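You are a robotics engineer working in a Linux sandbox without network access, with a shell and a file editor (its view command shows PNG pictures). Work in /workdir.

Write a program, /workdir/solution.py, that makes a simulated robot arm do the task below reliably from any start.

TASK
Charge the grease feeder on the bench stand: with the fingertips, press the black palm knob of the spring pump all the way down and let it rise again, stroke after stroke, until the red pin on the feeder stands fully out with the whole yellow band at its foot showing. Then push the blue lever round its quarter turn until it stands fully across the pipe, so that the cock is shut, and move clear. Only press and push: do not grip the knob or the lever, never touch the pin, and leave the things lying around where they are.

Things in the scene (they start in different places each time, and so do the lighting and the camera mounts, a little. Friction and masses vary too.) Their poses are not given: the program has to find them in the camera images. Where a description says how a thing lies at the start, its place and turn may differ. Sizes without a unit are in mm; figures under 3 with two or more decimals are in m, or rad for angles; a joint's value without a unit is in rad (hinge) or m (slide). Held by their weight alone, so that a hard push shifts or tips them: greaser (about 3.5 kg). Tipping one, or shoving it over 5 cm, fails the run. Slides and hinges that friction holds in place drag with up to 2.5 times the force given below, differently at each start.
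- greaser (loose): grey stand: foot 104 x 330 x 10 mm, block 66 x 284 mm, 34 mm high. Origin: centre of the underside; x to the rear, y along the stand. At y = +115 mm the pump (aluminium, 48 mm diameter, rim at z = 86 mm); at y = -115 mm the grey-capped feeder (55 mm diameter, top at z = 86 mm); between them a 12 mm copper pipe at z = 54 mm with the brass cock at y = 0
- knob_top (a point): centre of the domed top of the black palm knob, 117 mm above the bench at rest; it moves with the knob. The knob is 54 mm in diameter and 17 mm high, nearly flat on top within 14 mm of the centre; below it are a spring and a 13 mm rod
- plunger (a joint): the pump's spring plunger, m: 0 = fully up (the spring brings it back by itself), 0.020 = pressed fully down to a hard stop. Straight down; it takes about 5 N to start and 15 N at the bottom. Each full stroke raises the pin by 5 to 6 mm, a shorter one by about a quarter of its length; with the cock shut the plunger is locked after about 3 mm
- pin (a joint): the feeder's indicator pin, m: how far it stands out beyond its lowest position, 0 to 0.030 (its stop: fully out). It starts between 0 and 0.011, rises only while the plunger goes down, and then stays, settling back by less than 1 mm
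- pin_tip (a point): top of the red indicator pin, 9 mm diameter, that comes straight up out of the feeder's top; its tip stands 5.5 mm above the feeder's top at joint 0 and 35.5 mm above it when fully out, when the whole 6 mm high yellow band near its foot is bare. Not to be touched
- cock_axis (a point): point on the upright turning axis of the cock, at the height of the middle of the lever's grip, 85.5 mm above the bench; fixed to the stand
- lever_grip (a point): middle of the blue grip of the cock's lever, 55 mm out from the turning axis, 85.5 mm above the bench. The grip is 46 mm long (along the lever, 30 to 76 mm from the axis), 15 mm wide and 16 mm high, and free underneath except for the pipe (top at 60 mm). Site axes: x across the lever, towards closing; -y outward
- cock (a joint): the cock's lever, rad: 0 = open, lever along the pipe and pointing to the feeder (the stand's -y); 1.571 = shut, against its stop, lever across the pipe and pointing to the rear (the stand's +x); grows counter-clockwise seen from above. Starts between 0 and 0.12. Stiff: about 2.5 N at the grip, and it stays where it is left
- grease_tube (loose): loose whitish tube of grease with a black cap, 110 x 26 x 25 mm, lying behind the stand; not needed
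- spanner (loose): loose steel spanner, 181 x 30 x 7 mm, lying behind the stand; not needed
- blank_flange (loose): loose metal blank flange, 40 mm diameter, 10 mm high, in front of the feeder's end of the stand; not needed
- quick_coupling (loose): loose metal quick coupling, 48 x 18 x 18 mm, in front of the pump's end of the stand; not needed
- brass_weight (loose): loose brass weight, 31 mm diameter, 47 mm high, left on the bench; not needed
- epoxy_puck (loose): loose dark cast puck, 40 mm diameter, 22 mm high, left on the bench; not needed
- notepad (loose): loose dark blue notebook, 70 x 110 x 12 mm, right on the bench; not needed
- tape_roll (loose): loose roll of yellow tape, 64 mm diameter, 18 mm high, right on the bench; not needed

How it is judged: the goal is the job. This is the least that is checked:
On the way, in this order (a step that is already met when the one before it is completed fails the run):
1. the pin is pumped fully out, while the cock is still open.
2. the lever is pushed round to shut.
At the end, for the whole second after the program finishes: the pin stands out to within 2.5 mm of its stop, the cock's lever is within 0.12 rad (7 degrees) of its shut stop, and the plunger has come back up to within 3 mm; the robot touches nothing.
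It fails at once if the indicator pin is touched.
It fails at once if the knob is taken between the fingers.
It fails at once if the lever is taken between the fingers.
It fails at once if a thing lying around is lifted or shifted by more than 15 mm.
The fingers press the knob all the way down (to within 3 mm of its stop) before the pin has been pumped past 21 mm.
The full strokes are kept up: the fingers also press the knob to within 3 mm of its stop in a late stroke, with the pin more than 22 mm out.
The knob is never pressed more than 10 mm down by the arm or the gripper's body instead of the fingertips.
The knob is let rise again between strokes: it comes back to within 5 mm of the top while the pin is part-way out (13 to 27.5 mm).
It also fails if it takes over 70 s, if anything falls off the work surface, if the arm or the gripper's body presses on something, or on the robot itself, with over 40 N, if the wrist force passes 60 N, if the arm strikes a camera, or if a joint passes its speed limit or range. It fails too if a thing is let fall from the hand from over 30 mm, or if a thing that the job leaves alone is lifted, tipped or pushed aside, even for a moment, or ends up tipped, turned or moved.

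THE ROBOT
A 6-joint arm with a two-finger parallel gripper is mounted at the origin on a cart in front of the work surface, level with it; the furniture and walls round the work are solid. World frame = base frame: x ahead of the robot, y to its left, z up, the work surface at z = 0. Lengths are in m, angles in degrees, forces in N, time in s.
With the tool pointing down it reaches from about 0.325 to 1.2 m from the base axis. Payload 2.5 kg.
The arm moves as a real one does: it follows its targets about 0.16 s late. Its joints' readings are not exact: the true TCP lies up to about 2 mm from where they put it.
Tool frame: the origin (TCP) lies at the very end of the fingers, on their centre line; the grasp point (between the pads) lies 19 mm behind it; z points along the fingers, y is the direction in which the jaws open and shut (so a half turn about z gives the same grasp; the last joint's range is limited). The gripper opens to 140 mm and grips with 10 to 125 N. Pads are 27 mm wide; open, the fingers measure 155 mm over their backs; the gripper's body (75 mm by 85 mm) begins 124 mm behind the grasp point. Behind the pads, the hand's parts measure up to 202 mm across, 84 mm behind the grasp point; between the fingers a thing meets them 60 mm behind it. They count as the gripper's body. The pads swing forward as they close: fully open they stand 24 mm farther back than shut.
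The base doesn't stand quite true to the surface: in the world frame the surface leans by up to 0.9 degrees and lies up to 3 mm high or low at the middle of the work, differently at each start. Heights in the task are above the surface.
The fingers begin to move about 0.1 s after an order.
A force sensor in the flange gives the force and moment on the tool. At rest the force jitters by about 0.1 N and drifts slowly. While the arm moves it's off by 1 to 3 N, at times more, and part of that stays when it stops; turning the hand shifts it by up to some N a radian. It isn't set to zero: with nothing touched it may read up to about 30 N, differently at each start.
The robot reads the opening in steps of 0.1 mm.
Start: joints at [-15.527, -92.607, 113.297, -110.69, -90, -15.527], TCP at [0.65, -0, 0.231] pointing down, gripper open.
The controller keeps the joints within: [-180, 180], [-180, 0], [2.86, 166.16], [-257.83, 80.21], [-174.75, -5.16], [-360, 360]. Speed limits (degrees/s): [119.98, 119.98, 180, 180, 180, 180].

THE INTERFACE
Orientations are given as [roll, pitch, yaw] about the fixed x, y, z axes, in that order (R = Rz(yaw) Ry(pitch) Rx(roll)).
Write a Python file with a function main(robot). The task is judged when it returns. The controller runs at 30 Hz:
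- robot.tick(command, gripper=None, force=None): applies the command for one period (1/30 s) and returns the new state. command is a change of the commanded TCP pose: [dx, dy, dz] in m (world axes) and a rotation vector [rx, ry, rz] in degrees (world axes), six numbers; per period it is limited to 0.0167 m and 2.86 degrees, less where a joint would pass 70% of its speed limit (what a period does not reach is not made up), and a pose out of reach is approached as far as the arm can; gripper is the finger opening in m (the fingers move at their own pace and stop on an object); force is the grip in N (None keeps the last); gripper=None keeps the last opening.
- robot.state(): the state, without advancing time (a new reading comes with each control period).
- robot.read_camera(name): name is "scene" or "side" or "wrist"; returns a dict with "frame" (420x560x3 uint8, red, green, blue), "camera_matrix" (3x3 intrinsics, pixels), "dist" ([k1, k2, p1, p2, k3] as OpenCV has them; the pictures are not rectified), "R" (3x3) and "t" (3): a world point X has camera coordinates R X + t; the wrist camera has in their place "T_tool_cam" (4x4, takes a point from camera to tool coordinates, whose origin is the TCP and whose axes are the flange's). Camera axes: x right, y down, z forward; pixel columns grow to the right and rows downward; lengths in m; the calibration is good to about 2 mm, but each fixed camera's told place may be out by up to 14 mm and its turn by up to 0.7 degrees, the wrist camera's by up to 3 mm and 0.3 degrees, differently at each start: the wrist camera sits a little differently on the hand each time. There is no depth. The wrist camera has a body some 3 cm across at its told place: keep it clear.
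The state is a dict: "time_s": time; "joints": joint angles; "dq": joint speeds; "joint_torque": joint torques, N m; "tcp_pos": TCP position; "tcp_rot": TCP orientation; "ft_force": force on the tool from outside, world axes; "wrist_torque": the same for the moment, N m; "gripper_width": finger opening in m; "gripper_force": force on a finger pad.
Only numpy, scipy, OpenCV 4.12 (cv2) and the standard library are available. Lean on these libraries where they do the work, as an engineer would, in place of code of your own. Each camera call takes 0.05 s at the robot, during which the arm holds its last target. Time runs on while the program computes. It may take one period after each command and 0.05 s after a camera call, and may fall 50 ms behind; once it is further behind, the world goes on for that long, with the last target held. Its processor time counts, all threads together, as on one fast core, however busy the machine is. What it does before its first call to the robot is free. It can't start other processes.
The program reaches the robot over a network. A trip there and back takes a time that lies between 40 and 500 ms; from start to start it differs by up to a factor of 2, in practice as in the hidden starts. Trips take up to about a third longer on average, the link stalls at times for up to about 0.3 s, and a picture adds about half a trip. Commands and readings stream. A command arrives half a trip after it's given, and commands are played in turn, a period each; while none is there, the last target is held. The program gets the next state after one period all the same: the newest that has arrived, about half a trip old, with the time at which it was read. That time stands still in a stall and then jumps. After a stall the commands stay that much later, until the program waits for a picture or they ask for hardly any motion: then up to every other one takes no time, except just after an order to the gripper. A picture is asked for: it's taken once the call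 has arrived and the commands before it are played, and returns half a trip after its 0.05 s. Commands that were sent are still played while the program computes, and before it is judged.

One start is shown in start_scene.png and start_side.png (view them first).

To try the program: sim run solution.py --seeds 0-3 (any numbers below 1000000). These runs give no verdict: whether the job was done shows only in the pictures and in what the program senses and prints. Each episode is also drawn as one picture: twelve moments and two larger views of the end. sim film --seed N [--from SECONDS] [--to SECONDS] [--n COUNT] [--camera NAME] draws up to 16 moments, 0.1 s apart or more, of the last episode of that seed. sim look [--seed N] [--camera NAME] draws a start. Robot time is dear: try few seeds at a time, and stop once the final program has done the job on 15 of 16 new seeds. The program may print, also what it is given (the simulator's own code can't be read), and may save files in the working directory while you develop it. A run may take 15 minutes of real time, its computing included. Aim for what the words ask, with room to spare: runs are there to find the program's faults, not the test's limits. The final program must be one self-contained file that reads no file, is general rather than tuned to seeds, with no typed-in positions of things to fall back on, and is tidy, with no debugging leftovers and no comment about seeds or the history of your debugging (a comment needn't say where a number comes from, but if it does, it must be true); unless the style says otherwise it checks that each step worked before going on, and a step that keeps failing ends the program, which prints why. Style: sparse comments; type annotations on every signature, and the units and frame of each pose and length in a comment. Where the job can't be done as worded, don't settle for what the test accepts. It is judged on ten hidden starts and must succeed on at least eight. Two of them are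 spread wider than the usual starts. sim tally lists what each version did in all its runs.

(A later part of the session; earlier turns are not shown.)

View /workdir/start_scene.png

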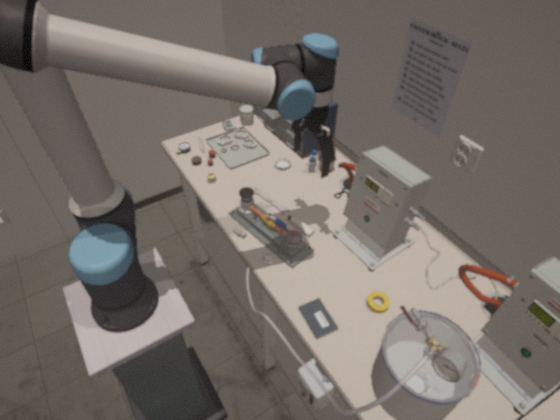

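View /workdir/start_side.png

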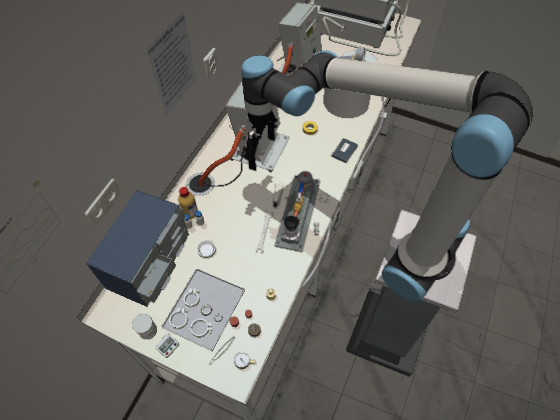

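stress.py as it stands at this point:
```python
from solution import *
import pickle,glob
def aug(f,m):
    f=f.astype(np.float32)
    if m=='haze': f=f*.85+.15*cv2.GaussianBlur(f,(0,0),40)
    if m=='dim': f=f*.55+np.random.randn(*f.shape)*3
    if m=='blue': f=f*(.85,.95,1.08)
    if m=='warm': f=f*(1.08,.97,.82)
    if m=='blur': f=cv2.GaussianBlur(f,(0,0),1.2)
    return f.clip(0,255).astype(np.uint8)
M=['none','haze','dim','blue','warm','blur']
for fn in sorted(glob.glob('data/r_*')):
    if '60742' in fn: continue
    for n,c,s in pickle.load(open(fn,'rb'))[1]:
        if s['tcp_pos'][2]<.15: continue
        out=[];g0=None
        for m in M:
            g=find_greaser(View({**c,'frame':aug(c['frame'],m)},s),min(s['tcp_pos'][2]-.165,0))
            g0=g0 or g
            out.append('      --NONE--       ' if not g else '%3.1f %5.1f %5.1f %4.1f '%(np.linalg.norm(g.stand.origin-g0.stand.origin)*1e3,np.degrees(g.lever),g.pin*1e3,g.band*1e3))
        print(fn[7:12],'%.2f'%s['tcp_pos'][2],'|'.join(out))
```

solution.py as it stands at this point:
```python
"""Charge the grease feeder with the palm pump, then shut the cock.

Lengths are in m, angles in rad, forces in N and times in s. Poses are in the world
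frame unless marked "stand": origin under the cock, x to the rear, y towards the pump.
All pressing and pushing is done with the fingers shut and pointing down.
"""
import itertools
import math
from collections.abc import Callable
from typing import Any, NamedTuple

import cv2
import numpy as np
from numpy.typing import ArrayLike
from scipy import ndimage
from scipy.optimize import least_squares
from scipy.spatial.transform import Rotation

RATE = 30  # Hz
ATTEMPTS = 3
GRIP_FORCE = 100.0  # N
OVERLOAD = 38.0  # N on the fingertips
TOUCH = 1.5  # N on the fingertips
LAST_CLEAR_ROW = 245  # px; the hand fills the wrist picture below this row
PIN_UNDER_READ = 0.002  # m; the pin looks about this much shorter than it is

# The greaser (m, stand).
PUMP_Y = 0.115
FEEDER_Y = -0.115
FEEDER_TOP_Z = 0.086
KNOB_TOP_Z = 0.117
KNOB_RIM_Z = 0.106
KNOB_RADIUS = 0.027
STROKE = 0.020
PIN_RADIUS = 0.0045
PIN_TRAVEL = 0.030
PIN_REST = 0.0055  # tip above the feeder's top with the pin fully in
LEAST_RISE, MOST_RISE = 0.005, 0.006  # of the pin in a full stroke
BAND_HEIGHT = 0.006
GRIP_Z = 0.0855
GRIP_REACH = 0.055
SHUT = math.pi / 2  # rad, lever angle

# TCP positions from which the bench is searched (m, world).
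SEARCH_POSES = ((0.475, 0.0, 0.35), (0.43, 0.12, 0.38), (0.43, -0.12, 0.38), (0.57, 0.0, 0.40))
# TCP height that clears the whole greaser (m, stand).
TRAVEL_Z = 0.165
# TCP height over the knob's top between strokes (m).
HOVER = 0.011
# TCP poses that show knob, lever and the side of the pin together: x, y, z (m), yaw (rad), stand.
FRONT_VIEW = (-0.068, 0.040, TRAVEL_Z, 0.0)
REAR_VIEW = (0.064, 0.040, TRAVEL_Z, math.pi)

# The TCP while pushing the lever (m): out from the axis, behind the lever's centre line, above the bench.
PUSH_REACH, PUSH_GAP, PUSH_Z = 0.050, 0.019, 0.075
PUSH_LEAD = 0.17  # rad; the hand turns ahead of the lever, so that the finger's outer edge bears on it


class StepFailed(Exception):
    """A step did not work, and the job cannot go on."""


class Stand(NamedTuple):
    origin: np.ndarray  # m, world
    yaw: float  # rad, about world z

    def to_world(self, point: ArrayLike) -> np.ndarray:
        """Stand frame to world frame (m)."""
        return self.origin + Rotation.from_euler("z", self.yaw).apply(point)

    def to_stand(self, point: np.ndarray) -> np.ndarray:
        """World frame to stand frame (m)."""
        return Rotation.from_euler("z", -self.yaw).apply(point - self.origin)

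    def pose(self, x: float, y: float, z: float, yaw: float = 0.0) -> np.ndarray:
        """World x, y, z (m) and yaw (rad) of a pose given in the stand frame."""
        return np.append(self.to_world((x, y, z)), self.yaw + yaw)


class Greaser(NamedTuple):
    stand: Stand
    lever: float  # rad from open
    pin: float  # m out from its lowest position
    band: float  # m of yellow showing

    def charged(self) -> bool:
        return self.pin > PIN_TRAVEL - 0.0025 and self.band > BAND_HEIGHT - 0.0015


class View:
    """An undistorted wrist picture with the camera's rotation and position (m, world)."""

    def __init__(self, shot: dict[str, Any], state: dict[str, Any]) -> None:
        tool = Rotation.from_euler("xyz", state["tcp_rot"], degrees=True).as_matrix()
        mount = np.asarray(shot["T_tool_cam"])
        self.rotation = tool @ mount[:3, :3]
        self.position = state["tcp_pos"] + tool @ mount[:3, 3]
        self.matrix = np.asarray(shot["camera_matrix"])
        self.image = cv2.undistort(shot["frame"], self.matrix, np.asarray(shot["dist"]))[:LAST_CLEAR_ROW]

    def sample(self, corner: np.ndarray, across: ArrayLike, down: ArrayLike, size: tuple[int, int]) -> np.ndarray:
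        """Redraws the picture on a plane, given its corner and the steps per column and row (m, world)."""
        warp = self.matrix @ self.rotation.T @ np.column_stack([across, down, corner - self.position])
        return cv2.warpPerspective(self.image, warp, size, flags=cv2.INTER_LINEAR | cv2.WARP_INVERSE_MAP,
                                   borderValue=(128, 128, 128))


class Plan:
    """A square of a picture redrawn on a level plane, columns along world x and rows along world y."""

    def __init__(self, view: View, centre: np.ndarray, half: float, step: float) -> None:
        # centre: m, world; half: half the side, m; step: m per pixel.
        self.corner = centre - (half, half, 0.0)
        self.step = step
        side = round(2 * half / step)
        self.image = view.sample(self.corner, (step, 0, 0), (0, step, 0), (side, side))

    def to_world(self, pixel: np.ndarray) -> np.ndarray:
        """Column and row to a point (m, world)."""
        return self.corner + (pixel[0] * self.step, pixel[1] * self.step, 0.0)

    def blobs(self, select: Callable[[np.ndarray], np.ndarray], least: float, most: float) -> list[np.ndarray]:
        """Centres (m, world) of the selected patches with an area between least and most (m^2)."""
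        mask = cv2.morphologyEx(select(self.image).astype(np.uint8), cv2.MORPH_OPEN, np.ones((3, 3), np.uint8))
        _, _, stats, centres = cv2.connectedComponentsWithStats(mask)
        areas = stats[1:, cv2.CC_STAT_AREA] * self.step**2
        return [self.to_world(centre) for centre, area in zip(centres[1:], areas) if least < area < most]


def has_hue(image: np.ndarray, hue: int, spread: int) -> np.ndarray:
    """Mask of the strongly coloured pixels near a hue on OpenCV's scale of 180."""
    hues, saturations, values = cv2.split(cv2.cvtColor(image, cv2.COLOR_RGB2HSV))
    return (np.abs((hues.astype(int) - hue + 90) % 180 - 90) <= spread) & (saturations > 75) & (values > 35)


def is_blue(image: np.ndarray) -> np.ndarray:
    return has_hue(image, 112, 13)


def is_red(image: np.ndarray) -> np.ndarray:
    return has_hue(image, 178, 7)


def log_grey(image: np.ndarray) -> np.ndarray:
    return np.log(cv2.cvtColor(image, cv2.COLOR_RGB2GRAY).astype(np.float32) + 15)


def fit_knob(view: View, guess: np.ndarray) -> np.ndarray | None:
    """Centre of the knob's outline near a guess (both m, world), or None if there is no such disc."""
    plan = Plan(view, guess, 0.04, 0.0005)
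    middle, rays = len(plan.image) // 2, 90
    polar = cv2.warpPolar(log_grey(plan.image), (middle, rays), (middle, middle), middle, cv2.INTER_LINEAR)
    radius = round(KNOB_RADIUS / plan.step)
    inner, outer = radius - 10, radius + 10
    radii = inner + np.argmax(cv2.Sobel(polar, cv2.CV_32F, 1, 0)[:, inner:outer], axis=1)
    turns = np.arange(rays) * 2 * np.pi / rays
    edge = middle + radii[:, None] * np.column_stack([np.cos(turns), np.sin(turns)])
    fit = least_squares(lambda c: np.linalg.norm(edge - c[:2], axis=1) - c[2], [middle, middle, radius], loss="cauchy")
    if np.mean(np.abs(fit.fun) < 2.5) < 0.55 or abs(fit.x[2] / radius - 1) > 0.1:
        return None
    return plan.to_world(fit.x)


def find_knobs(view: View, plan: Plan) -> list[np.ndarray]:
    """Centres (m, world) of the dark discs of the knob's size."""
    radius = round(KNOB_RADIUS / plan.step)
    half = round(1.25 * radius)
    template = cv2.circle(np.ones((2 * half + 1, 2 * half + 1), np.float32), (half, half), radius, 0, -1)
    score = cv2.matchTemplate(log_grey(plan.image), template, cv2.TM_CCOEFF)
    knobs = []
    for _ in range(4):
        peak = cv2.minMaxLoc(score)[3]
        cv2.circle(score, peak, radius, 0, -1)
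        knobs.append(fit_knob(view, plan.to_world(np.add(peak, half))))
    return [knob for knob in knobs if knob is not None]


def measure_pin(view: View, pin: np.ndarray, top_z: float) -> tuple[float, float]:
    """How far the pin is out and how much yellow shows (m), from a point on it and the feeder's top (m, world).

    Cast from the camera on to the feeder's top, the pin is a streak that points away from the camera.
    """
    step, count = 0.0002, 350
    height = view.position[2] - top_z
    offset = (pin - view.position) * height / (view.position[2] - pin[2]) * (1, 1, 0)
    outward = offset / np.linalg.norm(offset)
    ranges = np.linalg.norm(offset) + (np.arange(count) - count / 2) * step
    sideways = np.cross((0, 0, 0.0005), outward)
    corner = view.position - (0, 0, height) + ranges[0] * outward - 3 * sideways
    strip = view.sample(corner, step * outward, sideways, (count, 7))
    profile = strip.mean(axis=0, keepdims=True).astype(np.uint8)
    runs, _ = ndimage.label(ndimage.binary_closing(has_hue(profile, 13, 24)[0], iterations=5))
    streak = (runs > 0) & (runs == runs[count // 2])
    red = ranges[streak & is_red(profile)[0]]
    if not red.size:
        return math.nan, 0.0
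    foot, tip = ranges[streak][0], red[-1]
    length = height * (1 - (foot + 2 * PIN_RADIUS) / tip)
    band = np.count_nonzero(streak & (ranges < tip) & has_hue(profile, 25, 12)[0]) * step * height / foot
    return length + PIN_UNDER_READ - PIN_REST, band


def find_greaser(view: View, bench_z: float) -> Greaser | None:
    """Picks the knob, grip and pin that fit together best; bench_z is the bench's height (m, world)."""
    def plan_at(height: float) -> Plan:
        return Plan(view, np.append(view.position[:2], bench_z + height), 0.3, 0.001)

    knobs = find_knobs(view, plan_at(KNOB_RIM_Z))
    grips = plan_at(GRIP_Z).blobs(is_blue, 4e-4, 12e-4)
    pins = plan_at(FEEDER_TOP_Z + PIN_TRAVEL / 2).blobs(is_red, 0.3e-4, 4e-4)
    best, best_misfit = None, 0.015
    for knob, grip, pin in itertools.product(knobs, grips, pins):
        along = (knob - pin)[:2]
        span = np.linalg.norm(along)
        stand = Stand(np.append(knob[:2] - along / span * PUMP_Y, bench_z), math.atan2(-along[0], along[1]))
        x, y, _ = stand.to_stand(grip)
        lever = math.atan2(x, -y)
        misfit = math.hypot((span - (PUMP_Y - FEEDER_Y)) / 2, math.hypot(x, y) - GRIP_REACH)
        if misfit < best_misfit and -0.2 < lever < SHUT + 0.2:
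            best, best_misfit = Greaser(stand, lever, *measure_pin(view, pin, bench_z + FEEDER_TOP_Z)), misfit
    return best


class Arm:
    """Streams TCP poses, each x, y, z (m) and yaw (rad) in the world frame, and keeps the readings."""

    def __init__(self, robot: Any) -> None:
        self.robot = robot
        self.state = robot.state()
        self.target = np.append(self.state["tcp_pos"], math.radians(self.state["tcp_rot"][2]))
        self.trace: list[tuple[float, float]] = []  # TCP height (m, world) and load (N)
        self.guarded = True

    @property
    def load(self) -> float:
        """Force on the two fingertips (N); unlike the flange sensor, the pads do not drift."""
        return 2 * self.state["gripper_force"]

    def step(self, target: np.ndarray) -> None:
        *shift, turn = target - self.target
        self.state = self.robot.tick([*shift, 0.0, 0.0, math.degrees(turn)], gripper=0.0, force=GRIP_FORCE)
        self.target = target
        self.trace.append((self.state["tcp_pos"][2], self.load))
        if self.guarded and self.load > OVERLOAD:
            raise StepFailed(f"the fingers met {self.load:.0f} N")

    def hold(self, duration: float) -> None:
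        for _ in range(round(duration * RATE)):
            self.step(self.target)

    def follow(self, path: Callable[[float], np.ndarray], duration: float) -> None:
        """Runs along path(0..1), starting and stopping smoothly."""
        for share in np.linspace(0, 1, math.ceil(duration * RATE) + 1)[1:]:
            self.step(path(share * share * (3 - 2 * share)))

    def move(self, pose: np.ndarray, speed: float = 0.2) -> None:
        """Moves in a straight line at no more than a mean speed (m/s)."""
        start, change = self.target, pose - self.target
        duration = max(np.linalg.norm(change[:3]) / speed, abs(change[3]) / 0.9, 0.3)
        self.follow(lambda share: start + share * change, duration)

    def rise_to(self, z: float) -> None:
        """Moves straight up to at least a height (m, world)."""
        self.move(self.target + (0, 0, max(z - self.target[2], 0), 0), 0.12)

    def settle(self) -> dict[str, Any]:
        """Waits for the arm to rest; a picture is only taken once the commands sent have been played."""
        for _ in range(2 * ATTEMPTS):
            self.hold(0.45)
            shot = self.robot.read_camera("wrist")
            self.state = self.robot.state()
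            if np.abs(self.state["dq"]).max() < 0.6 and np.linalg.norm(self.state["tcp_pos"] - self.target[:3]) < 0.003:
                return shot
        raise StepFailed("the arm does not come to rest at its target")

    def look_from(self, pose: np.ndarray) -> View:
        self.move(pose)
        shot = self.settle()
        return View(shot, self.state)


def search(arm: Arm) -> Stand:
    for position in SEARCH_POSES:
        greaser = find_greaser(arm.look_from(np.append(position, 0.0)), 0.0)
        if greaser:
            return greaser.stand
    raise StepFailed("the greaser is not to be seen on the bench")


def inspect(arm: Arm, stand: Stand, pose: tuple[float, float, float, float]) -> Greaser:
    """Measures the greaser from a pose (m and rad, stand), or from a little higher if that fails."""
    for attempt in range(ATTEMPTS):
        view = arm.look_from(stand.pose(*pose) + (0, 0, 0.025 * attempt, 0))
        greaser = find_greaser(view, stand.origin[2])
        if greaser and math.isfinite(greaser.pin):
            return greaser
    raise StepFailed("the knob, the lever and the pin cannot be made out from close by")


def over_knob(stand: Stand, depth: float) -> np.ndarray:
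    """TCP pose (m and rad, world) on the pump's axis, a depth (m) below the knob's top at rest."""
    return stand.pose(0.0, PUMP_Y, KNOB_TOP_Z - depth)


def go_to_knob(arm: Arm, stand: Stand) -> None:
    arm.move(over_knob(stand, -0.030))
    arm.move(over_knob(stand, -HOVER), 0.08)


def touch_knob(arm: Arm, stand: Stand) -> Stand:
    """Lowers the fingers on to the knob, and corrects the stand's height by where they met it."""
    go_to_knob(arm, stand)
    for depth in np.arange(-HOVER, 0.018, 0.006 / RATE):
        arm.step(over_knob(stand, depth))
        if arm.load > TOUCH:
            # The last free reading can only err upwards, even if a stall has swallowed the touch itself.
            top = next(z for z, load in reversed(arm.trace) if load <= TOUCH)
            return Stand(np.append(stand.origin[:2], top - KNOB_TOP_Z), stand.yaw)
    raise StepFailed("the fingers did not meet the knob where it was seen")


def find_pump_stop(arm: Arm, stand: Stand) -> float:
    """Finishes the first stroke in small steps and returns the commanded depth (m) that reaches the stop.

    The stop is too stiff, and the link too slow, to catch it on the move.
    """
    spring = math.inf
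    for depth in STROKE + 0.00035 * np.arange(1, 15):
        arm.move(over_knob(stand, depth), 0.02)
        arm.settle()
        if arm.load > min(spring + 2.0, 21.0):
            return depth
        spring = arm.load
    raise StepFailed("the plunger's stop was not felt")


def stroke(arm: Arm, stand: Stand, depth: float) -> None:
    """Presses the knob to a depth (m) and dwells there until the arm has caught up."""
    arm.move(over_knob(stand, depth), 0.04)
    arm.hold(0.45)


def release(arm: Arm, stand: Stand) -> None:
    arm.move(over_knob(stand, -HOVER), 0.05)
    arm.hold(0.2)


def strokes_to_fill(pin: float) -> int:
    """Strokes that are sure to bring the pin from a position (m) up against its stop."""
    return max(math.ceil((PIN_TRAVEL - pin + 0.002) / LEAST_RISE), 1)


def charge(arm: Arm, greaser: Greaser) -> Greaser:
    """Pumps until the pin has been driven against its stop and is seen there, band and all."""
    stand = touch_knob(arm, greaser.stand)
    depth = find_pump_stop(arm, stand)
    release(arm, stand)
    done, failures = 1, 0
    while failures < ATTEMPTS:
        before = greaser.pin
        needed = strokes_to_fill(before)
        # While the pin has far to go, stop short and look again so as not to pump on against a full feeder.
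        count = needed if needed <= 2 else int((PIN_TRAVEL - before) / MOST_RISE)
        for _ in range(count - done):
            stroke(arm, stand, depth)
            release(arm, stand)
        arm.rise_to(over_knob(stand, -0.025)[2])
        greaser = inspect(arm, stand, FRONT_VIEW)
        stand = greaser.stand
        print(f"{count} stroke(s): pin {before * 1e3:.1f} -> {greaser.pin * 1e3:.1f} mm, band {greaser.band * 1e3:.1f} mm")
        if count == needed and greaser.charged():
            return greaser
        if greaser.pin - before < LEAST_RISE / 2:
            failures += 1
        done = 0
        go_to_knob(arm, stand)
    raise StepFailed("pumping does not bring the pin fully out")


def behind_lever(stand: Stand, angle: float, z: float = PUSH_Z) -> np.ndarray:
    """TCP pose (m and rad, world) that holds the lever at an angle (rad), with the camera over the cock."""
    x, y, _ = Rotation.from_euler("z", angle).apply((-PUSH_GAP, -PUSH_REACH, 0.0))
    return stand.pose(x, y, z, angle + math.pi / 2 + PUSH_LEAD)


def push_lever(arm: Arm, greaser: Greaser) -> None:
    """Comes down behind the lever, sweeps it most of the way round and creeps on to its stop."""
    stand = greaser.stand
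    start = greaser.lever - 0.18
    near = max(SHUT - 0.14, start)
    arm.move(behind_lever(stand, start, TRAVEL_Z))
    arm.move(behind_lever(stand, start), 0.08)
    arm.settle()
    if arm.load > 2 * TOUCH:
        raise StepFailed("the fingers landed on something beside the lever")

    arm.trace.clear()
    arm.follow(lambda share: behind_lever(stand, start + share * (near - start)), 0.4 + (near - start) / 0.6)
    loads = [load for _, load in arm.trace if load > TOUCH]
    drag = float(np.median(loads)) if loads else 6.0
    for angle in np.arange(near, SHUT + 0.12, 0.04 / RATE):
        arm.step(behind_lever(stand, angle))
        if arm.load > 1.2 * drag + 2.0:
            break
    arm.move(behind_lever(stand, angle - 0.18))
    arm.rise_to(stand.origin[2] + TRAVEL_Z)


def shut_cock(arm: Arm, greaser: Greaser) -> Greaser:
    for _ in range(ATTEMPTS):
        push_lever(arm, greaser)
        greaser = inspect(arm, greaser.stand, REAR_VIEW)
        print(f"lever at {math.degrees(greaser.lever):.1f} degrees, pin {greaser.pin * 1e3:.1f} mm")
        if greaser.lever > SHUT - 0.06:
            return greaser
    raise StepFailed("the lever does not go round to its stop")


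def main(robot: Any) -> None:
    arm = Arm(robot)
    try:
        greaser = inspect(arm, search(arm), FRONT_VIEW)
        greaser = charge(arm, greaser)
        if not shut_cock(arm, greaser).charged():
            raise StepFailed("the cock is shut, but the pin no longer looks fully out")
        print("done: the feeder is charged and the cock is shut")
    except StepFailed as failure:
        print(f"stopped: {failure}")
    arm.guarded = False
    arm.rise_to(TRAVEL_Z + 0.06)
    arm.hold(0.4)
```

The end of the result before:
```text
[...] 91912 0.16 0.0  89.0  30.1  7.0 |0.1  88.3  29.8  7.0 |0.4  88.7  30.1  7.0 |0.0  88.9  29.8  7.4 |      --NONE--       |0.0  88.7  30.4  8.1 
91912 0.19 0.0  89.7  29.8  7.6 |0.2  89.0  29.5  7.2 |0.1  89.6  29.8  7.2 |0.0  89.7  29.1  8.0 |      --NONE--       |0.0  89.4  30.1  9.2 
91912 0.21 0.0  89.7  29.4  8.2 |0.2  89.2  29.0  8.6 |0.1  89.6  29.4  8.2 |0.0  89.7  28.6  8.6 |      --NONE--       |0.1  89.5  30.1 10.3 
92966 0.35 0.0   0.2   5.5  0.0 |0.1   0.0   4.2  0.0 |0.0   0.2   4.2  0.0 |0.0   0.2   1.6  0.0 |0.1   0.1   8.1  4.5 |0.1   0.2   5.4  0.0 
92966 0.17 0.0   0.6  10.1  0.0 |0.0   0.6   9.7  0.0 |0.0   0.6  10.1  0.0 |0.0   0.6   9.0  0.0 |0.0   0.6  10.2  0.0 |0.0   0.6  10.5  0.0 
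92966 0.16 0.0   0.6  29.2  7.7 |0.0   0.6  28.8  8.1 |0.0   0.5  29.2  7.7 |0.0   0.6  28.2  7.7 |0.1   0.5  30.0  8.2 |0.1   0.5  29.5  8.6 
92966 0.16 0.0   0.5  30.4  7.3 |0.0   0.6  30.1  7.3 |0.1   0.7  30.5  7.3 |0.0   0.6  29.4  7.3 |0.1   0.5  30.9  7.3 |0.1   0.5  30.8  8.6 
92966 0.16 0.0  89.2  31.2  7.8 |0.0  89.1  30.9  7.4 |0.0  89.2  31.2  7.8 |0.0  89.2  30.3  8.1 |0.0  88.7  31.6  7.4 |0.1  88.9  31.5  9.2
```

```bash
cd /workdir; python3 - <<'E'
s=open('solution.py').read()
def rep(a,b):
    global s
    assert s.count(a)==1,a
    s=s.replace(a,b)
rep('''        self.image = cv2.undistort(shot["frame"], self.matrix, np.asarray(shot["dist"]))[:LAST_CLEAR_ROW]
''','''        image = cv2.undistort(shot["frame"], self.matrix, np.asarray(shot["dist"]))[:LAST_CLEAR_ROW]
        white = np.percentile(image[::4, ::4], 70, axis=(0, 1)) + 1  # the pale bench fills most of the picture
        self.image = cv2.transform(image, np.diag(white.mean() / white))
''')
rep("An undistorted wrist picture with","An undistorted, white-balanced wrist picture with")
rep("PIN_UNDER_READ = 0.002 ","PIN_UNDER_READ = 0.0015 ")
rep("BAND_HEIGHT - 0.0015","BAND_HEIGHT - 0.001")
open('solution.py','w').write(s)
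E
python3 stress.py | grep -v ' 0.35 '; python3 stress.py | grep -c NONE
```

```text
30953 0.17 0.0   5.2   9.7  0.0 |0.0   5.2   9.3  0.0 |0.0   5.1   9.7  0.0 |0.0   5.2   9.7  0.0 |0.0   5.2   9.7  0.0 |0.1   5.4  10.4  0.0 
30953 0.16 0.0   5.4  29.2  7.7 |0.0   5.3  28.9  7.7 |0.0   5.3  29.6  7.7 |0.0   5.4  29.2  7.7 |0.0   5.4  29.6  7.7 |0.0   5.5  29.5  9.0 
30953 0.16 0.0   5.3  29.6  7.6 |0.0   5.2  29.3  7.6 |0.0   5.2  29.6  8.0 |0.0   5.3  29.6  7.6 |0.0   5.2  29.6  7.6 |0.1   5.4  30.0  9.3 
30953 0.16 0.0  88.3  30.1  7.4 |0.0  88.3  29.8  7.4 |0.0  88.3  30.4  7.4 |0.0  88.3  30.1  7.4 |0.0  88.3  30.4  7.4 |0.0  88.3  30.4  8.5 
47416 0.17 0.0   3.0   5.3  0.0 |0.0   3.0   5.0  0.0 |0.0   3.1   5.3  0.0 |0.0   3.0   5.3  0.0 |0.0   3.0   5.7  0.0 |0.1   3.0   5.3  0.0 
47416 0.16 0.0   2.8  29.7  6.9 |0.0   2.9  29.0  6.4 |0.1   2.7  29.3  6.9 |0.0   2.8  29.7  6.9 |0.0   2.8  29.7  6.4 |0.1   2.8  29.3  7.3 
47416 0.16 0.0   2.9  29.9  6.4 |0.1   2.9  29.2  6.8 |0.0   2.9  29.9  6.4 |0.0   2.9  29.6  6.8 |0.0   2.9  29.9  6.4 |0.1   3.0  29.2  7.3 
47416 0.16 0.0  88.8  30.2  7.2 |0.0  88.8  30.2  7.2 |0.0  88.8  30.5  7.2 |0.0  88.8  30.5  7.2 |0.0  88.8  30.5  7.2 |0.1  88.7  30.8  7.9 
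47718 0.17 0.0   6.0   6.7  0.0 |0.0   5.9   6.3  0.0 |0.0   6.0   6.7  0.0 |0.0   6.0   6.7  0.0 |0.0   6.0   6.7  0.0 |0.1   6.2   7.4  0.0 
47718 0.16 0.0   6.0  29.8  7.3 |0.0   6.1  29.8  7.8 |0.1   6.1  29.8  7.8 |0.0   6.0  29.8  7.8 |0.0   6.1  30.2  7.3 |0.0   6.3  30.5  9.5 
47718 0.16 0.0   6.1  30.2  7.3 |0.0   6.1  29.8  7.3 |0.0   6.1  29.8  7.8 |0.0   6.1  29.8  7.3 |0.0   6.1  30.2  7.3 |0.0   6.3  30.8  9.1 
47718 0.16 0.0  89.7  30.3  7.9 |0.0  89.7  30.0  7.9 |0.0  89.7  30.0  7.9 |0.0  89.7  30.3  7.9 |0.0  89.7  30.3  7.6 |0.0  89.7  30.6  9.1 
48398 0.17 0.0   5.3   7.8  0.0 |0.0   5.2   7.4  0.0 |0.0   5.3   7.8  0.0 |0.0   5.3   7.8  0.0 |0.0   5.3   8.2  0.0 |0.1   5.4   8.5  0.0 
48398 0.16 0.0   5.4  30.5  7.3 |0.0   5.3  30.1  7.3 |0.0   5.3  30.4  7.3 |0.0   5.3  30.5  7.3 |0.0   5.3  30.5  7.3 |0.1   5.5  30.4  8.6 
48398 0.16 0.0   5.4  29.9  7.7 |0.0   5.4  29.9  7.7 |0.0   5.4  29.9  7.7 |0.0   5.4  30.2  7.7 |0.0   5.3  30.2  7.7 |0.1   5.6  29.9  8.5 
48398 0.16 0.0  88.7  30.3  7.0 |0.0  88.6  29.7  7.3 |0.0  88.7  30.0  7.0 |0.0  88.6  30.3  7.0 |0.0  88.6  30.3  7.0 |0.1  88.6  29.9  8.1 
60231 0.17 0.0   1.8   6.6  0.0 |0.0   1.8   5.9  0.0 |0.1   1.9   6.6  0.0 |0.0   1.8   6.6  0.0 |0.0   1.8   6.6  0.0 |0.1   1.9   6.2  0.0 
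60231 0.16 0.0   2.0  29.3  8.1 |0.0   2.1  28.6  7.7 |0.0   2.0  29.0  7.7 |0.0   2.0  29.3  7.7 |0.0   2.0  29.3  7.7 |0.0   2.1  28.9  8.5 
60231 0.16 0.0   2.0  29.2  7.3 |0.0   2.0  28.5  7.7 |0.0   2.0  28.8  7.8 |0.0   2.0  29.2  7.3 |0.0   2.0  29.2  7.3 |0.0   2.1  28.8  8.6 
60231 0.16 0.0   2.1  29.3  7.7 |0.0   2.0  28.6  7.7 |0.1   2.1  29.0  8.1 |0.0   2.1  29.3  7.7 |0.0   2.1  29.3  7.7 |0.1   2.0  28.6  8.5 
60231 0.16 0.0  89.2  29.1  7.9 |0.1  89.2  28.4  7.9 |0.1  89.2  29.1  7.9 |0.0  89.2  29.1  8.3 |0.0  89.2  29.1  7.9 |0.0  89.0  28.4  8.6 
64179 0.17 0.0   0.9   2.5  0.0 |0.1   0.8   1.7  0.0 |0.0   0.9   2.5  0.0 |0.0   0.9   2.5  0.0 |0.0   0.9   2.5  0.0 |0.1   0.7   3.3  0.0 
64179 0.16 0.0   0.9  29.0  7.9 |0.0   0.9  28.7  8.3 |0.0   0.9  29.0  7.9 |0.0   0.9  29.0  7.9 |0.0   0.9  29.0  7.9 |0.1   0.8  29.4 10.1 
64179 0.16 0.0   0.9  29.2  7.9 |0.0   0.8  29.2  7.9 |0.0   0.9  29.2  7.9 |0.0   0.9  29.2  7.9 |0.0   0.8  29.2  7.9 |0.1   0.9  29.6  9.6 
64179 0.16 0.0  90.6  29.8  8.3 |0.1  90.7  29.2  7.9 |0.0  90.7  29.5  7.9 |0.0  90.6  29.5  8.3 |0.0  90.6  29.5  8.3 |0.1  90.5  29.7  9.5 
72303 0.17 0.0   1.3   7.4  0.0 |0.1   1.4   6.7  0.0 |0.0   1.4   7.5  0.0 |0.0   1.3   7.8  0.0 |0.1   1.4   7.8  0.0 |0.1   1.3   7.8  0.0 
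72303 0.17 0.0   1.2  27.2  6.4 |0.0   1.3  26.9  6.4 |0.0   1.2  27.2  6.8 |0.0   1.2  27.2  6.8 |0.0   1.2  27.2  6.4 |0.1   1.2  27.2  6.8 
72303 0.17 0.0   1.2  30.2  8.1 |0.0   1.2  29.5  7.7 |0.0   1.2  30.2  8.1 |0.0   1.2  30.2  8.1 |0.0   1.2  30.2  7.7 |0.1   1.3  30.2  9.4 
72303 0.17 0.0  88.1  30.5  8.4 |0.0  88.1  30.2  8.0 |0.0  88.2  30.5  8.0 |0.0  88.0  30.4  8.4 |0.0  88.1  30.5  8.4 |0.0  87.9  30.4  9.5 
91912 0.17 0.0   3.6   5.5  0.0 |0.0   3.6   5.1  0.0 |0.1   3.5   5.5  0.0 |0.0   3.6   5.5  0.0 |0.0   3.6   5.5  0.0 |0.1   3.8   5.1  0.0 
91912 0.16 0.0   3.6  29.2  8.1 |0.0   3.6  28.9  8.1 |0.0   3.6  28.9  7.7 |0.0   3.6  29.2  8.1 |0.0   3.6  29.2  7.7 |0.1   3.6  29.2  9.4 
91912 0.16 0.0   3.6  29.5  7.7 |0.1   3.6  28.8  7.6 |0.1   3.5  29.5  7.7 |0.0   3.6  29.5  7.7 |0.0   3.6  29.5  7.2 |0.2   3.6  29.1  8.9 
91912 0.16 0.0  88.9  29.6  7.0 |0.0  88.9  29.3  7.0 |0.0  88.9  29.9  7.0 |0.0  88.9  29.6  7.0 |0.0  88.9  29.9  7.0 |0.0  88.7  29.5  7.7 
91912 0.19 0.0  89.7  29.3  7.2 |0.0  89.7  28.6  7.6 |0.1  89.7  29.0  7.2 |0.0  89.7  29.3  7.2 |0.0  89.7  29.6  7.2 |0.0  89.5  29.3  8.8 
91912 0.21 0.0  89.7  28.9  8.2 |0.1  89.6  28.5  7.7 |0.3  89.6  28.5  8.6 |0.0  89.7  28.9  8.2 |0.1  89.7  29.2  7.7 |0.0  89.5  28.8  9.0 
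92966 0.17 0.0   0.6   8.9  0.0 |0.0   0.6   8.9  0.0 |0.0   0.6   9.3  0.0 |0.0   0.6   9.2  0.0 |0.0   0.6   9.6  0.0 |0.1   0.5   8.8  0.0 
92966 0.16 0.0   0.6  28.7  7.7 |0.0   0.6  28.0  7.7 |0.0   0.6  28.7  7.7 |0.0   0.6  28.7  7.7 |0.0   0.6  28.7  7.3 |0.1   0.5  28.3  8.1 
92966 0.16 0.0   0.6  29.6  7.3 |0.0   0.6  29.3  7.3 |0.1   0.4  29.6  7.3 |0.0   0.6  29.6  7.3 |0.0   0.6  29.6  7.3 |0.1   0.5  29.6  8.5 
92966 0.16 0.0  89.2  30.4  7.4 |0.0  89.2  30.1  7.7 |0.0  89.2  30.4  7.4 |0.0  89.3  30.4  7.4 |0.0  89.2  30.4  7.4 |0.0  89.0  30.4  9.2 
0
```

```bash
cd /workdir; python3 - <<'E'
s=open('solution.py').read()
a='''        print(f"{count} stroke(s): pin {before * 1e3:.1f} -> {greaser.pin * 1e3:.1f} mm, band {greaser.band * 1e3:.1f} mm")
'''
assert a in s
s=s.replace(a,'''        print(f"{count} stroke(s): pin {before * 1e3:.1f} -> {greaser.pin * 1e3:.1f} mm, "
              f"band {greaser.band * 1e3:.1f} mm")
''')
s=s.replace('''def push_lever(arm: Arm, greaser: Greaser) -> None:''','''def push_lever(arm: Arm, greaser: Greaser) -> None:''')
s=s.replace("if loads else 6.0\n","if loads else MOST_DRAG\n").replace("SHUT = math.pi / 2  # rad, lever angle\n","SHUT = math.pi / 2  # rad, lever angle\nMOST_DRAG = 6.25  # N at the grip\n")
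s=s.replace('''def go_to_knob(arm: Arm, stand: Stand) -> None:
''','''def go_to_knob(arm: Arm, stand: Stand) -> None:
''')
open('solution.py','w').write(s)
E
awk 'length>120' solution.py; sed -n 215,420p solution.py; sim run solution.py --seeds 200-207
```

```text
    for knob, grip, pin in itertools.product(knobs, grips, pins):
        along = (knob - pin)[:2]
        span = np.linalg.norm(along)
        stand = Stand(np.append(knob[:2] - along / span * PUMP_Y, bench_z), math.atan2(-along[0], along[1]))
        x, y, _ = stand.to_stand(grip)
        lever = math.atan2(x, -y)
        misfit = math.hypot((span - (PUMP_Y - FEEDER_Y)) / 2, math.hypot(x, y) - GRIP_REACH)
        if misfit < best_misfit and -0.2 < lever < SHUT + 0.2:
            best, best_misfit = Greaser(stand, lever, *measure_pin(view, pin, bench_z + FEEDER_TOP_Z)), misfit
    return best


class Arm:
    """Streams TCP poses, each x, y, z (m) and yaw (rad) in the world frame, and keeps the readings."""

    def __init__(self, robot: Any) -> None:
        self.robot = robot
        self.state = robot.state()
        self.target = np.append(self.state["tcp_pos"], math.radians(self.state["tcp_rot"][2]))
        self.trace: list[tuple[float, float]] = []  # TCP height (m, world) and load (N)
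        self.guarded = True

    @property
    def load(self) -> float:
        """Force on the two fingertips (N); unlike the flange sensor, the pads do not drift."""
        return 2 * self.state["gripper_force"]

    def step(self, target: np.ndarray) -> None:
        *shift, turn = target - self.target
        self.state = self.robot.tick([*shift, 0.0, 0.0, math.degrees(turn)], gripper=0.0, force=GRIP_FORCE)
        self.target = target
        self.trace.append((self.state["tcp_pos"][2], self.load))
        if self.guarded and self.load > OVERLOAD:
            raise StepFailed(f"the fingers met {self.load:.0f} N")

    def hold(self, duration: float) -> None:
        for _ in range(round(duration * RATE)):
            self.step(self.target)

    def follow(self, path: Callable[[float], np.ndarray], duration: float) -> None:
        """Runs along path(0..1), starting and stopping smoothly."""
        for share in np.linspace(0, 1, math.ceil(duration * RATE) + 1)[1:]:
            self.step(path(share * share * (3 - 2 * share)))

    def move(self, pose: np.ndarray, speed: float = 0.2) -> None:
        """Moves in a straight line at no more than a mean speed (m/s)."""
        start, change = self.target, pose - self.target
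        duration = max(np.linalg.norm(change[:3]) / speed, abs(change[3]) / 0.9, 0.3)
        self.follow(lambda share: start + share * change, duration)

    def rise_to(self, z: float) -> None:
        """Moves straight up to at least a height (m, world)."""
        self.move(self.target + (0, 0, max(z - self.target[2], 0), 0), 0.12)

    def settle(self) -> dict[str, Any]:
        """Waits for the arm to rest; a picture is only taken once the commands sent have been played."""
        for _ in range(2 * ATTEMPTS):
            self.hold(0.45)
            shot = self.robot.read_camera("wrist")
            self.state = self.robot.state()
            if np.abs(self.state["dq"]).max() < 0.6 and np.linalg.norm(self.state["tcp_pos"] - self.target[:3]) < 0.003:
                return shot
        raise StepFailed("the arm does not come to rest at its target")

    def look_from(self, pose: np.ndarray) -> View:
        self.move(pose)
        shot = self.settle()
        return View(shot, self.state)


def search(arm: Arm) -> Stand:
    for position in SEARCH_POSES:
        greaser = find_greaser(arm.look_from(np.append(position, 0.0)), 0.0)
        if greaser:
            return greaser.stand
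    raise StepFailed("the greaser is not to be seen on the bench")


def inspect(arm: Arm, stand: Stand, pose: tuple[float, float, float, float]) -> Greaser:
    """Measures the greaser from a pose (m and rad, stand), or from a little higher if that fails."""
    for attempt in range(ATTEMPTS):
        view = arm.look_from(stand.pose(*pose) + (0, 0, 0.025 * attempt, 0))
        greaser = find_greaser(view, stand.origin[2])
        if greaser and math.isfinite(greaser.pin):
            return greaser
    raise StepFailed("the knob, the lever and the pin cannot be made out from close by")


def over_knob(stand: Stand, depth: float) -> np.ndarray:
    """TCP pose (m and rad, world) on the pump's axis, a depth (m) below the knob's top at rest."""
    return stand.pose(0.0, PUMP_Y, KNOB_TOP_Z - depth)


def go_to_knob(arm: Arm, stand: Stand) -> None:
    arm.move(over_knob(stand, -0.030))
    arm.move(over_knob(stand, -HOVER), 0.08)


def touch_knob(arm: Arm, stand: Stand) -> Stand:
    """Lowers the fingers on to the knob, and corrects the stand's height by where they met it."""
    go_to_knob(arm, stand)
    for depth in np.arange(-HOVER, 0.018, 0.006 / RATE):
        arm.step(over_knob(stand, depth))
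        if arm.load > TOUCH:
            # The last free reading can only err upwards, even if a stall has swallowed the touch itself.
            top = next(z for z, load in reversed(arm.trace) if load <= TOUCH)
            return Stand(np.append(stand.origin[:2], top - KNOB_TOP_Z), stand.yaw)
    raise StepFailed("the fingers did not meet the knob where it was seen")


def find_pump_stop(arm: Arm, stand: Stand) -> float:
    """Finishes the first stroke in small steps and returns the commanded depth (m) that reaches the stop.

    The stop is too stiff, and the link too slow, to catch it on the move.
    """
    spring = math.inf
    for depth in STROKE + 0.00035 * np.arange(1, 15):
        arm.move(over_knob(stand, depth), 0.02)
        arm.settle()
        if arm.load > min(spring + 2.0, 21.0):
            return depth
        spring = arm.load
    raise StepFailed("the plunger's stop was not felt")


def stroke(arm: Arm, stand: Stand, depth: float) -> None:
    """Presses the knob to a depth (m) and dwells there until the arm has caught up."""
    arm.move(over_knob(stand, depth), 0.04)
    arm.hold(0.45)


def release(arm: Arm, stand: Stand) -> None:
    arm.move(over_knob(stand, -HOVER), 0.05)
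    arm.hold(0.2)


def strokes_to_fill(pin: float) -> int:
    """Strokes that are sure to bring the pin from a position (m) up against its stop."""
    return max(math.ceil((PIN_TRAVEL - pin + 0.002) / LEAST_RISE), 1)


def charge(arm: Arm, greaser: Greaser) -> Greaser:
    """Pumps until the pin has been driven against its stop and is seen there, band and all."""
    stand = touch_knob(arm, greaser.stand)
    depth = find_pump_stop(arm, stand)
    release(arm, stand)
    done, failures = 1, 0
    while failures < ATTEMPTS:
        before = greaser.pin
        needed = strokes_to_fill(before)
        # While the pin has far to go, stop short and look again so as not to pump on against a full feeder.
        count = needed if needed <= 2 else int((PIN_TRAVEL - before) / MOST_RISE)
        for _ in range(count - done):
            stroke(arm, stand, depth)
            release(arm, stand)
        arm.rise_to(over_knob(stand, -0.025)[2])
        greaser = inspect(arm, stand, FRONT_VIEW)
        stand = greaser.stand
        print(f"{count} stroke(s): pin {before * 1e3:.1f} -> {greaser.pin * 1e3:.1f} mm, "
              f"band {greaser.band * 1e3:.1f} mm")
        if count == needed and greaser.charged():
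            return greaser
        if greaser.pin - before < LEAST_RISE / 2:
            failures += 1
        done = 0
        go_to_knob(arm, stand)
    raise StepFailed("pumping does not bring the pin fully out")


def behind_lever(stand: Stand, angle: float, z: float = PUSH_Z) -> np.ndarray:
    """TCP pose (m and rad, world) that holds the lever at an angle (rad), with the camera over the cock."""
    x, y, _ = Rotation.from_euler("z", angle).apply((-PUSH_GAP, -PUSH_REACH, 0.0))
    return stand.pose(x, y, z, angle + math.pi / 2 + PUSH_LEAD)


def push_lever(arm: Arm, greaser: Greaser) -> None:
    """Comes down behind the lever, sweeps it most of the way round and creeps on to its stop."""
    stand = greaser.stand
    start = greaser.lever - 0.18
    near = max(SHUT - 0.14, start)
    arm.move(behind_lever(stand, start, TRAVEL_Z))
    arm.move(behind_lever(stand, start), 0.08)
    arm.settle()
    if arm.load > 2 * TOUCH:
        raise StepFailed("the fingers landed on something beside the lever")

    arm.trace.clear()
    arm.follow(lambda share: behind_lever(stand, start + share * (near - start)), 0.4 + (near - start) / 0.6)
    loads = [load for _, load in arm.trace if load > TOUCH]
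    drag = float(np.median(loads)) if loads else MOST_DRAG
    for angle in np.arange(near, SHUT + 0.12, 0.04 / RATE):
        arm.step(behind_lever(stand, angle))
        if arm.load > 1.2 * drag + 2.0:
            break
    arm.move(behind_lever(stand, angle - 0.18))
    arm.rise_to(stand.origin[2] + TRAVEL_Z)


def shut_cock(arm: Arm, greaser: Greaser) -> Greaser:
    for _ in range(ATTEMPTS):
        push_lever(arm, greaser)
        greaser = inspect(arm, greaser.stand, REAR_VIEW)
        print(f"lever at {math.degrees(greaser.lever):.1f} degrees, pin {greaser.pin * 1e3:.1f} mm")
        if greaser.lever > SHUT - 0.06:
            return greaser
    raise StepFailed("the lever does not go round to its stop")
seed 200: ran (37.56 s, 0.1 s of it while the program computed)
  peaks (forces smoothed over 0.04 s; joint_speed as a share of its limit): {'wrist_N': 21.22, 'joint_speed': 0.47}
  printed:
    4 stroke(s): pin 2.7 -> 29.4 mm, band 7.3 mm
    1 stroke(s): pin 29.4 -> 29.8 mm, band 7.3 mm
    lever at 89.3 degrees, pin 29.9 mm
    done: the feeder is charged and the cock is shut
seed 201: ran (38.73 s, 0.06 s of it while the program computed)
  peaks (forces smoothed over 0.04 s; joint_speed as a share of its limit): {'wrist_N': 21.32, 'joint_speed': 0.46}
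  printed:
    4 stroke(s): pin 1.7 -> 28.5 mm, band 7.8 mm
    1 stroke(s): pin 28.5 -> 30.0 mm, band 7.4 mm
    lever at 89.8 degrees, pin -3.7 mm
    stopped: the cock is shut, but the pin no longer looks fully out
seed 202: ran (38.28 s, 0.06 s of it while the program computed)
  peaks (forces smoothed over 0.04 s; joint_speed as a share of its limit): {'wrist_N': 25.36, 'joint_speed': 0.45}
  printed:
    3 stroke(s): pin 6.3 -> 26.8 mm, band 6.1 mm
    2 stroke(s): pin 26.8 -> 29.6 mm, band 7.4 mm
    lever at 89.7 degrees, pin 30.5 mm
    done: the feeder is charged and the cock is shut
seed 203: ran (36.37 s, 0.05 s of it while the program computed)
  peaks (forces smoothed over 0.04 s; joint_speed as a share of its limit): {'wrist_N': 21.63, 'joint_speed': 0.46}
  printed:
    3 stroke(s): pin 8.5 -> 27.9 mm, band 7.8 mm
    1 stroke(s): pin 27.9 -> 29.6 mm, band 7.4 mm
    lever at 90.0 degrees, pin 29.5 mm
    done: the feeder is charged and the cock is shut
seed 204: ran (37.53 s)
  peaks (forces smoothed over 0.04 s; joint_speed as a share of its limit): {'wrist_N': 19.78, 'joint_speed': 0.47}
  printed:
    3 stroke(s): pin 6.5 -> 26.3 mm, band 6.0 mm
    2 stroke(s): pin 26.3 -> 29.7 mm, band 7.8 mm
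    lever at 89.6 degrees, pin 29.9 mm
    done: the feeder is charged and the cock is shut
seed 205: ran (35.37 s, 0.11 s of it while the program computed)
  peaks (forces smoothed over 0.04 s; joint_speed as a share of its limit): {'wrist_N': 19.7, 'joint_speed': 0.47}
  printed:
    3 stroke(s): pin 7.3 -> 27.7 mm, band 7.3 mm
    1 stroke(s): pin 27.7 -> 29.9 mm, band 7.7 mm
    lever at 88.8 degrees, pin 30.7 mm
    done: the feeder is charged and the cock is shut
seed 206: ran (38.18 s)
  peaks (forces smoothed over 0.04 s; joint_speed as a share of its limit): {'wrist_N': 21.6, 'joint_speed': 0.46}
  printed:
    4 stroke(s): pin 0.5 -> 27.4 mm, band 6.5 mm
    1 stroke(s): pin 27.4 -> 30.1 mm, band 7.8 mm
    lever at 89.2 degrees, pin 30.3 mm
    done: the feeder is charged and the cock is shut
seed 207: ran (35.62 s)
  peaks (forces smoothed over 0.04 s; joint_speed as a share of its limit): {'wrist_N': 19.82, 'joint_speed': 0.46}
  printed:
    4 stroke(s): pin 3.7 -> 29.1 mm, band 7.7 mm
    1 stroke(s): pin 29.1 -> 29.9 mm, band 7.3 mm
    lever at 89.0 degrees, pin 30.1 mm
    done: the feeder is charged and the cock is shut
seed 200 drawn, picture: /workdir/pics/film_20_200.png
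seed 201 drawn, picture: /workdir/pics/film_20_201.png
seed 202 drawn, picture: /workdir/pics/film_20_202.png
seed 203 drawn, picture: /workdir/pics/film_20_203.png
seed 204 drawn, picture: /workdir/pics/film_20_204.png
seed 205 drawn, picture: /workdir/pics/film_20_205.png
seed 206 drawn, picture: /workdir/pics/film_20_206.png
seed 207 drawn, picture: /workdir/pics/film_20_207.png
8 run
```

View /workdir/pics/film_20_201.png

```bash
cd /workdir; cat solution.py rec.py > run.py; sim run run.py --seeds 201
```

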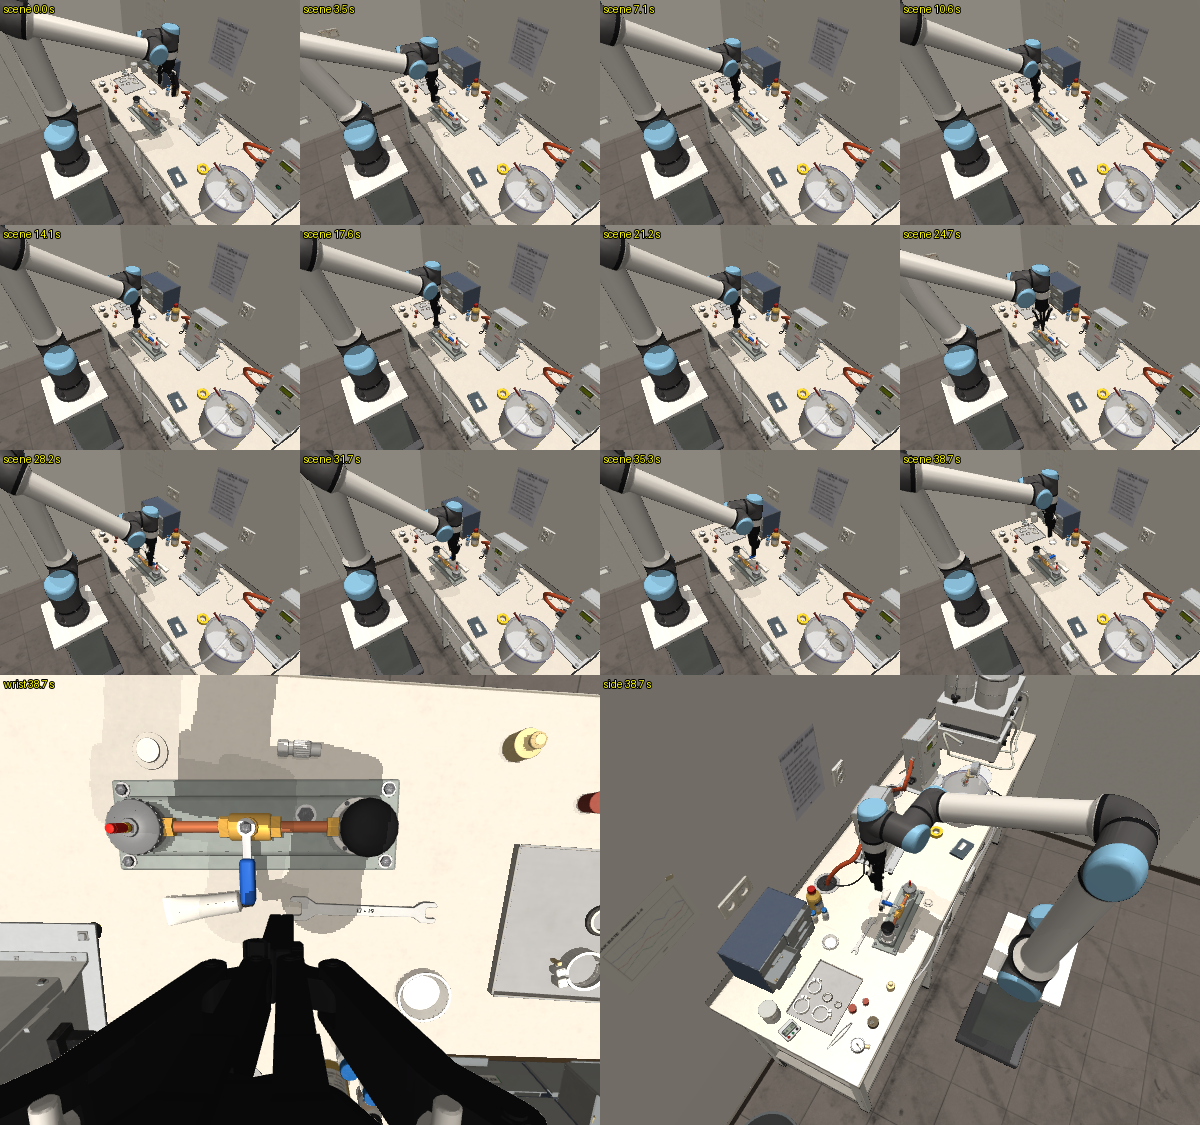

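```text
seed 201: ran (38.69 s)
  peaks (forces smoothed over 0.04 s; joint_speed as a share of its limit): {'wrist_N': 21.29, 'joint_speed': 0.46}
  printed:
    4 stroke(s): pin 1.7 -> 28.5 mm, band 7.8 mm
    1 stroke(s): pin 28.5 -> 29.7 mm, band 7.4 mm
    lever at 89.8 degrees, pin -4.0 mm
    stopped: the cock is shut, but the pin no longer looks fully out
    key 74860
seed 201 drawn, picture: /workdir/pics/film_21_201.png
1 run
```

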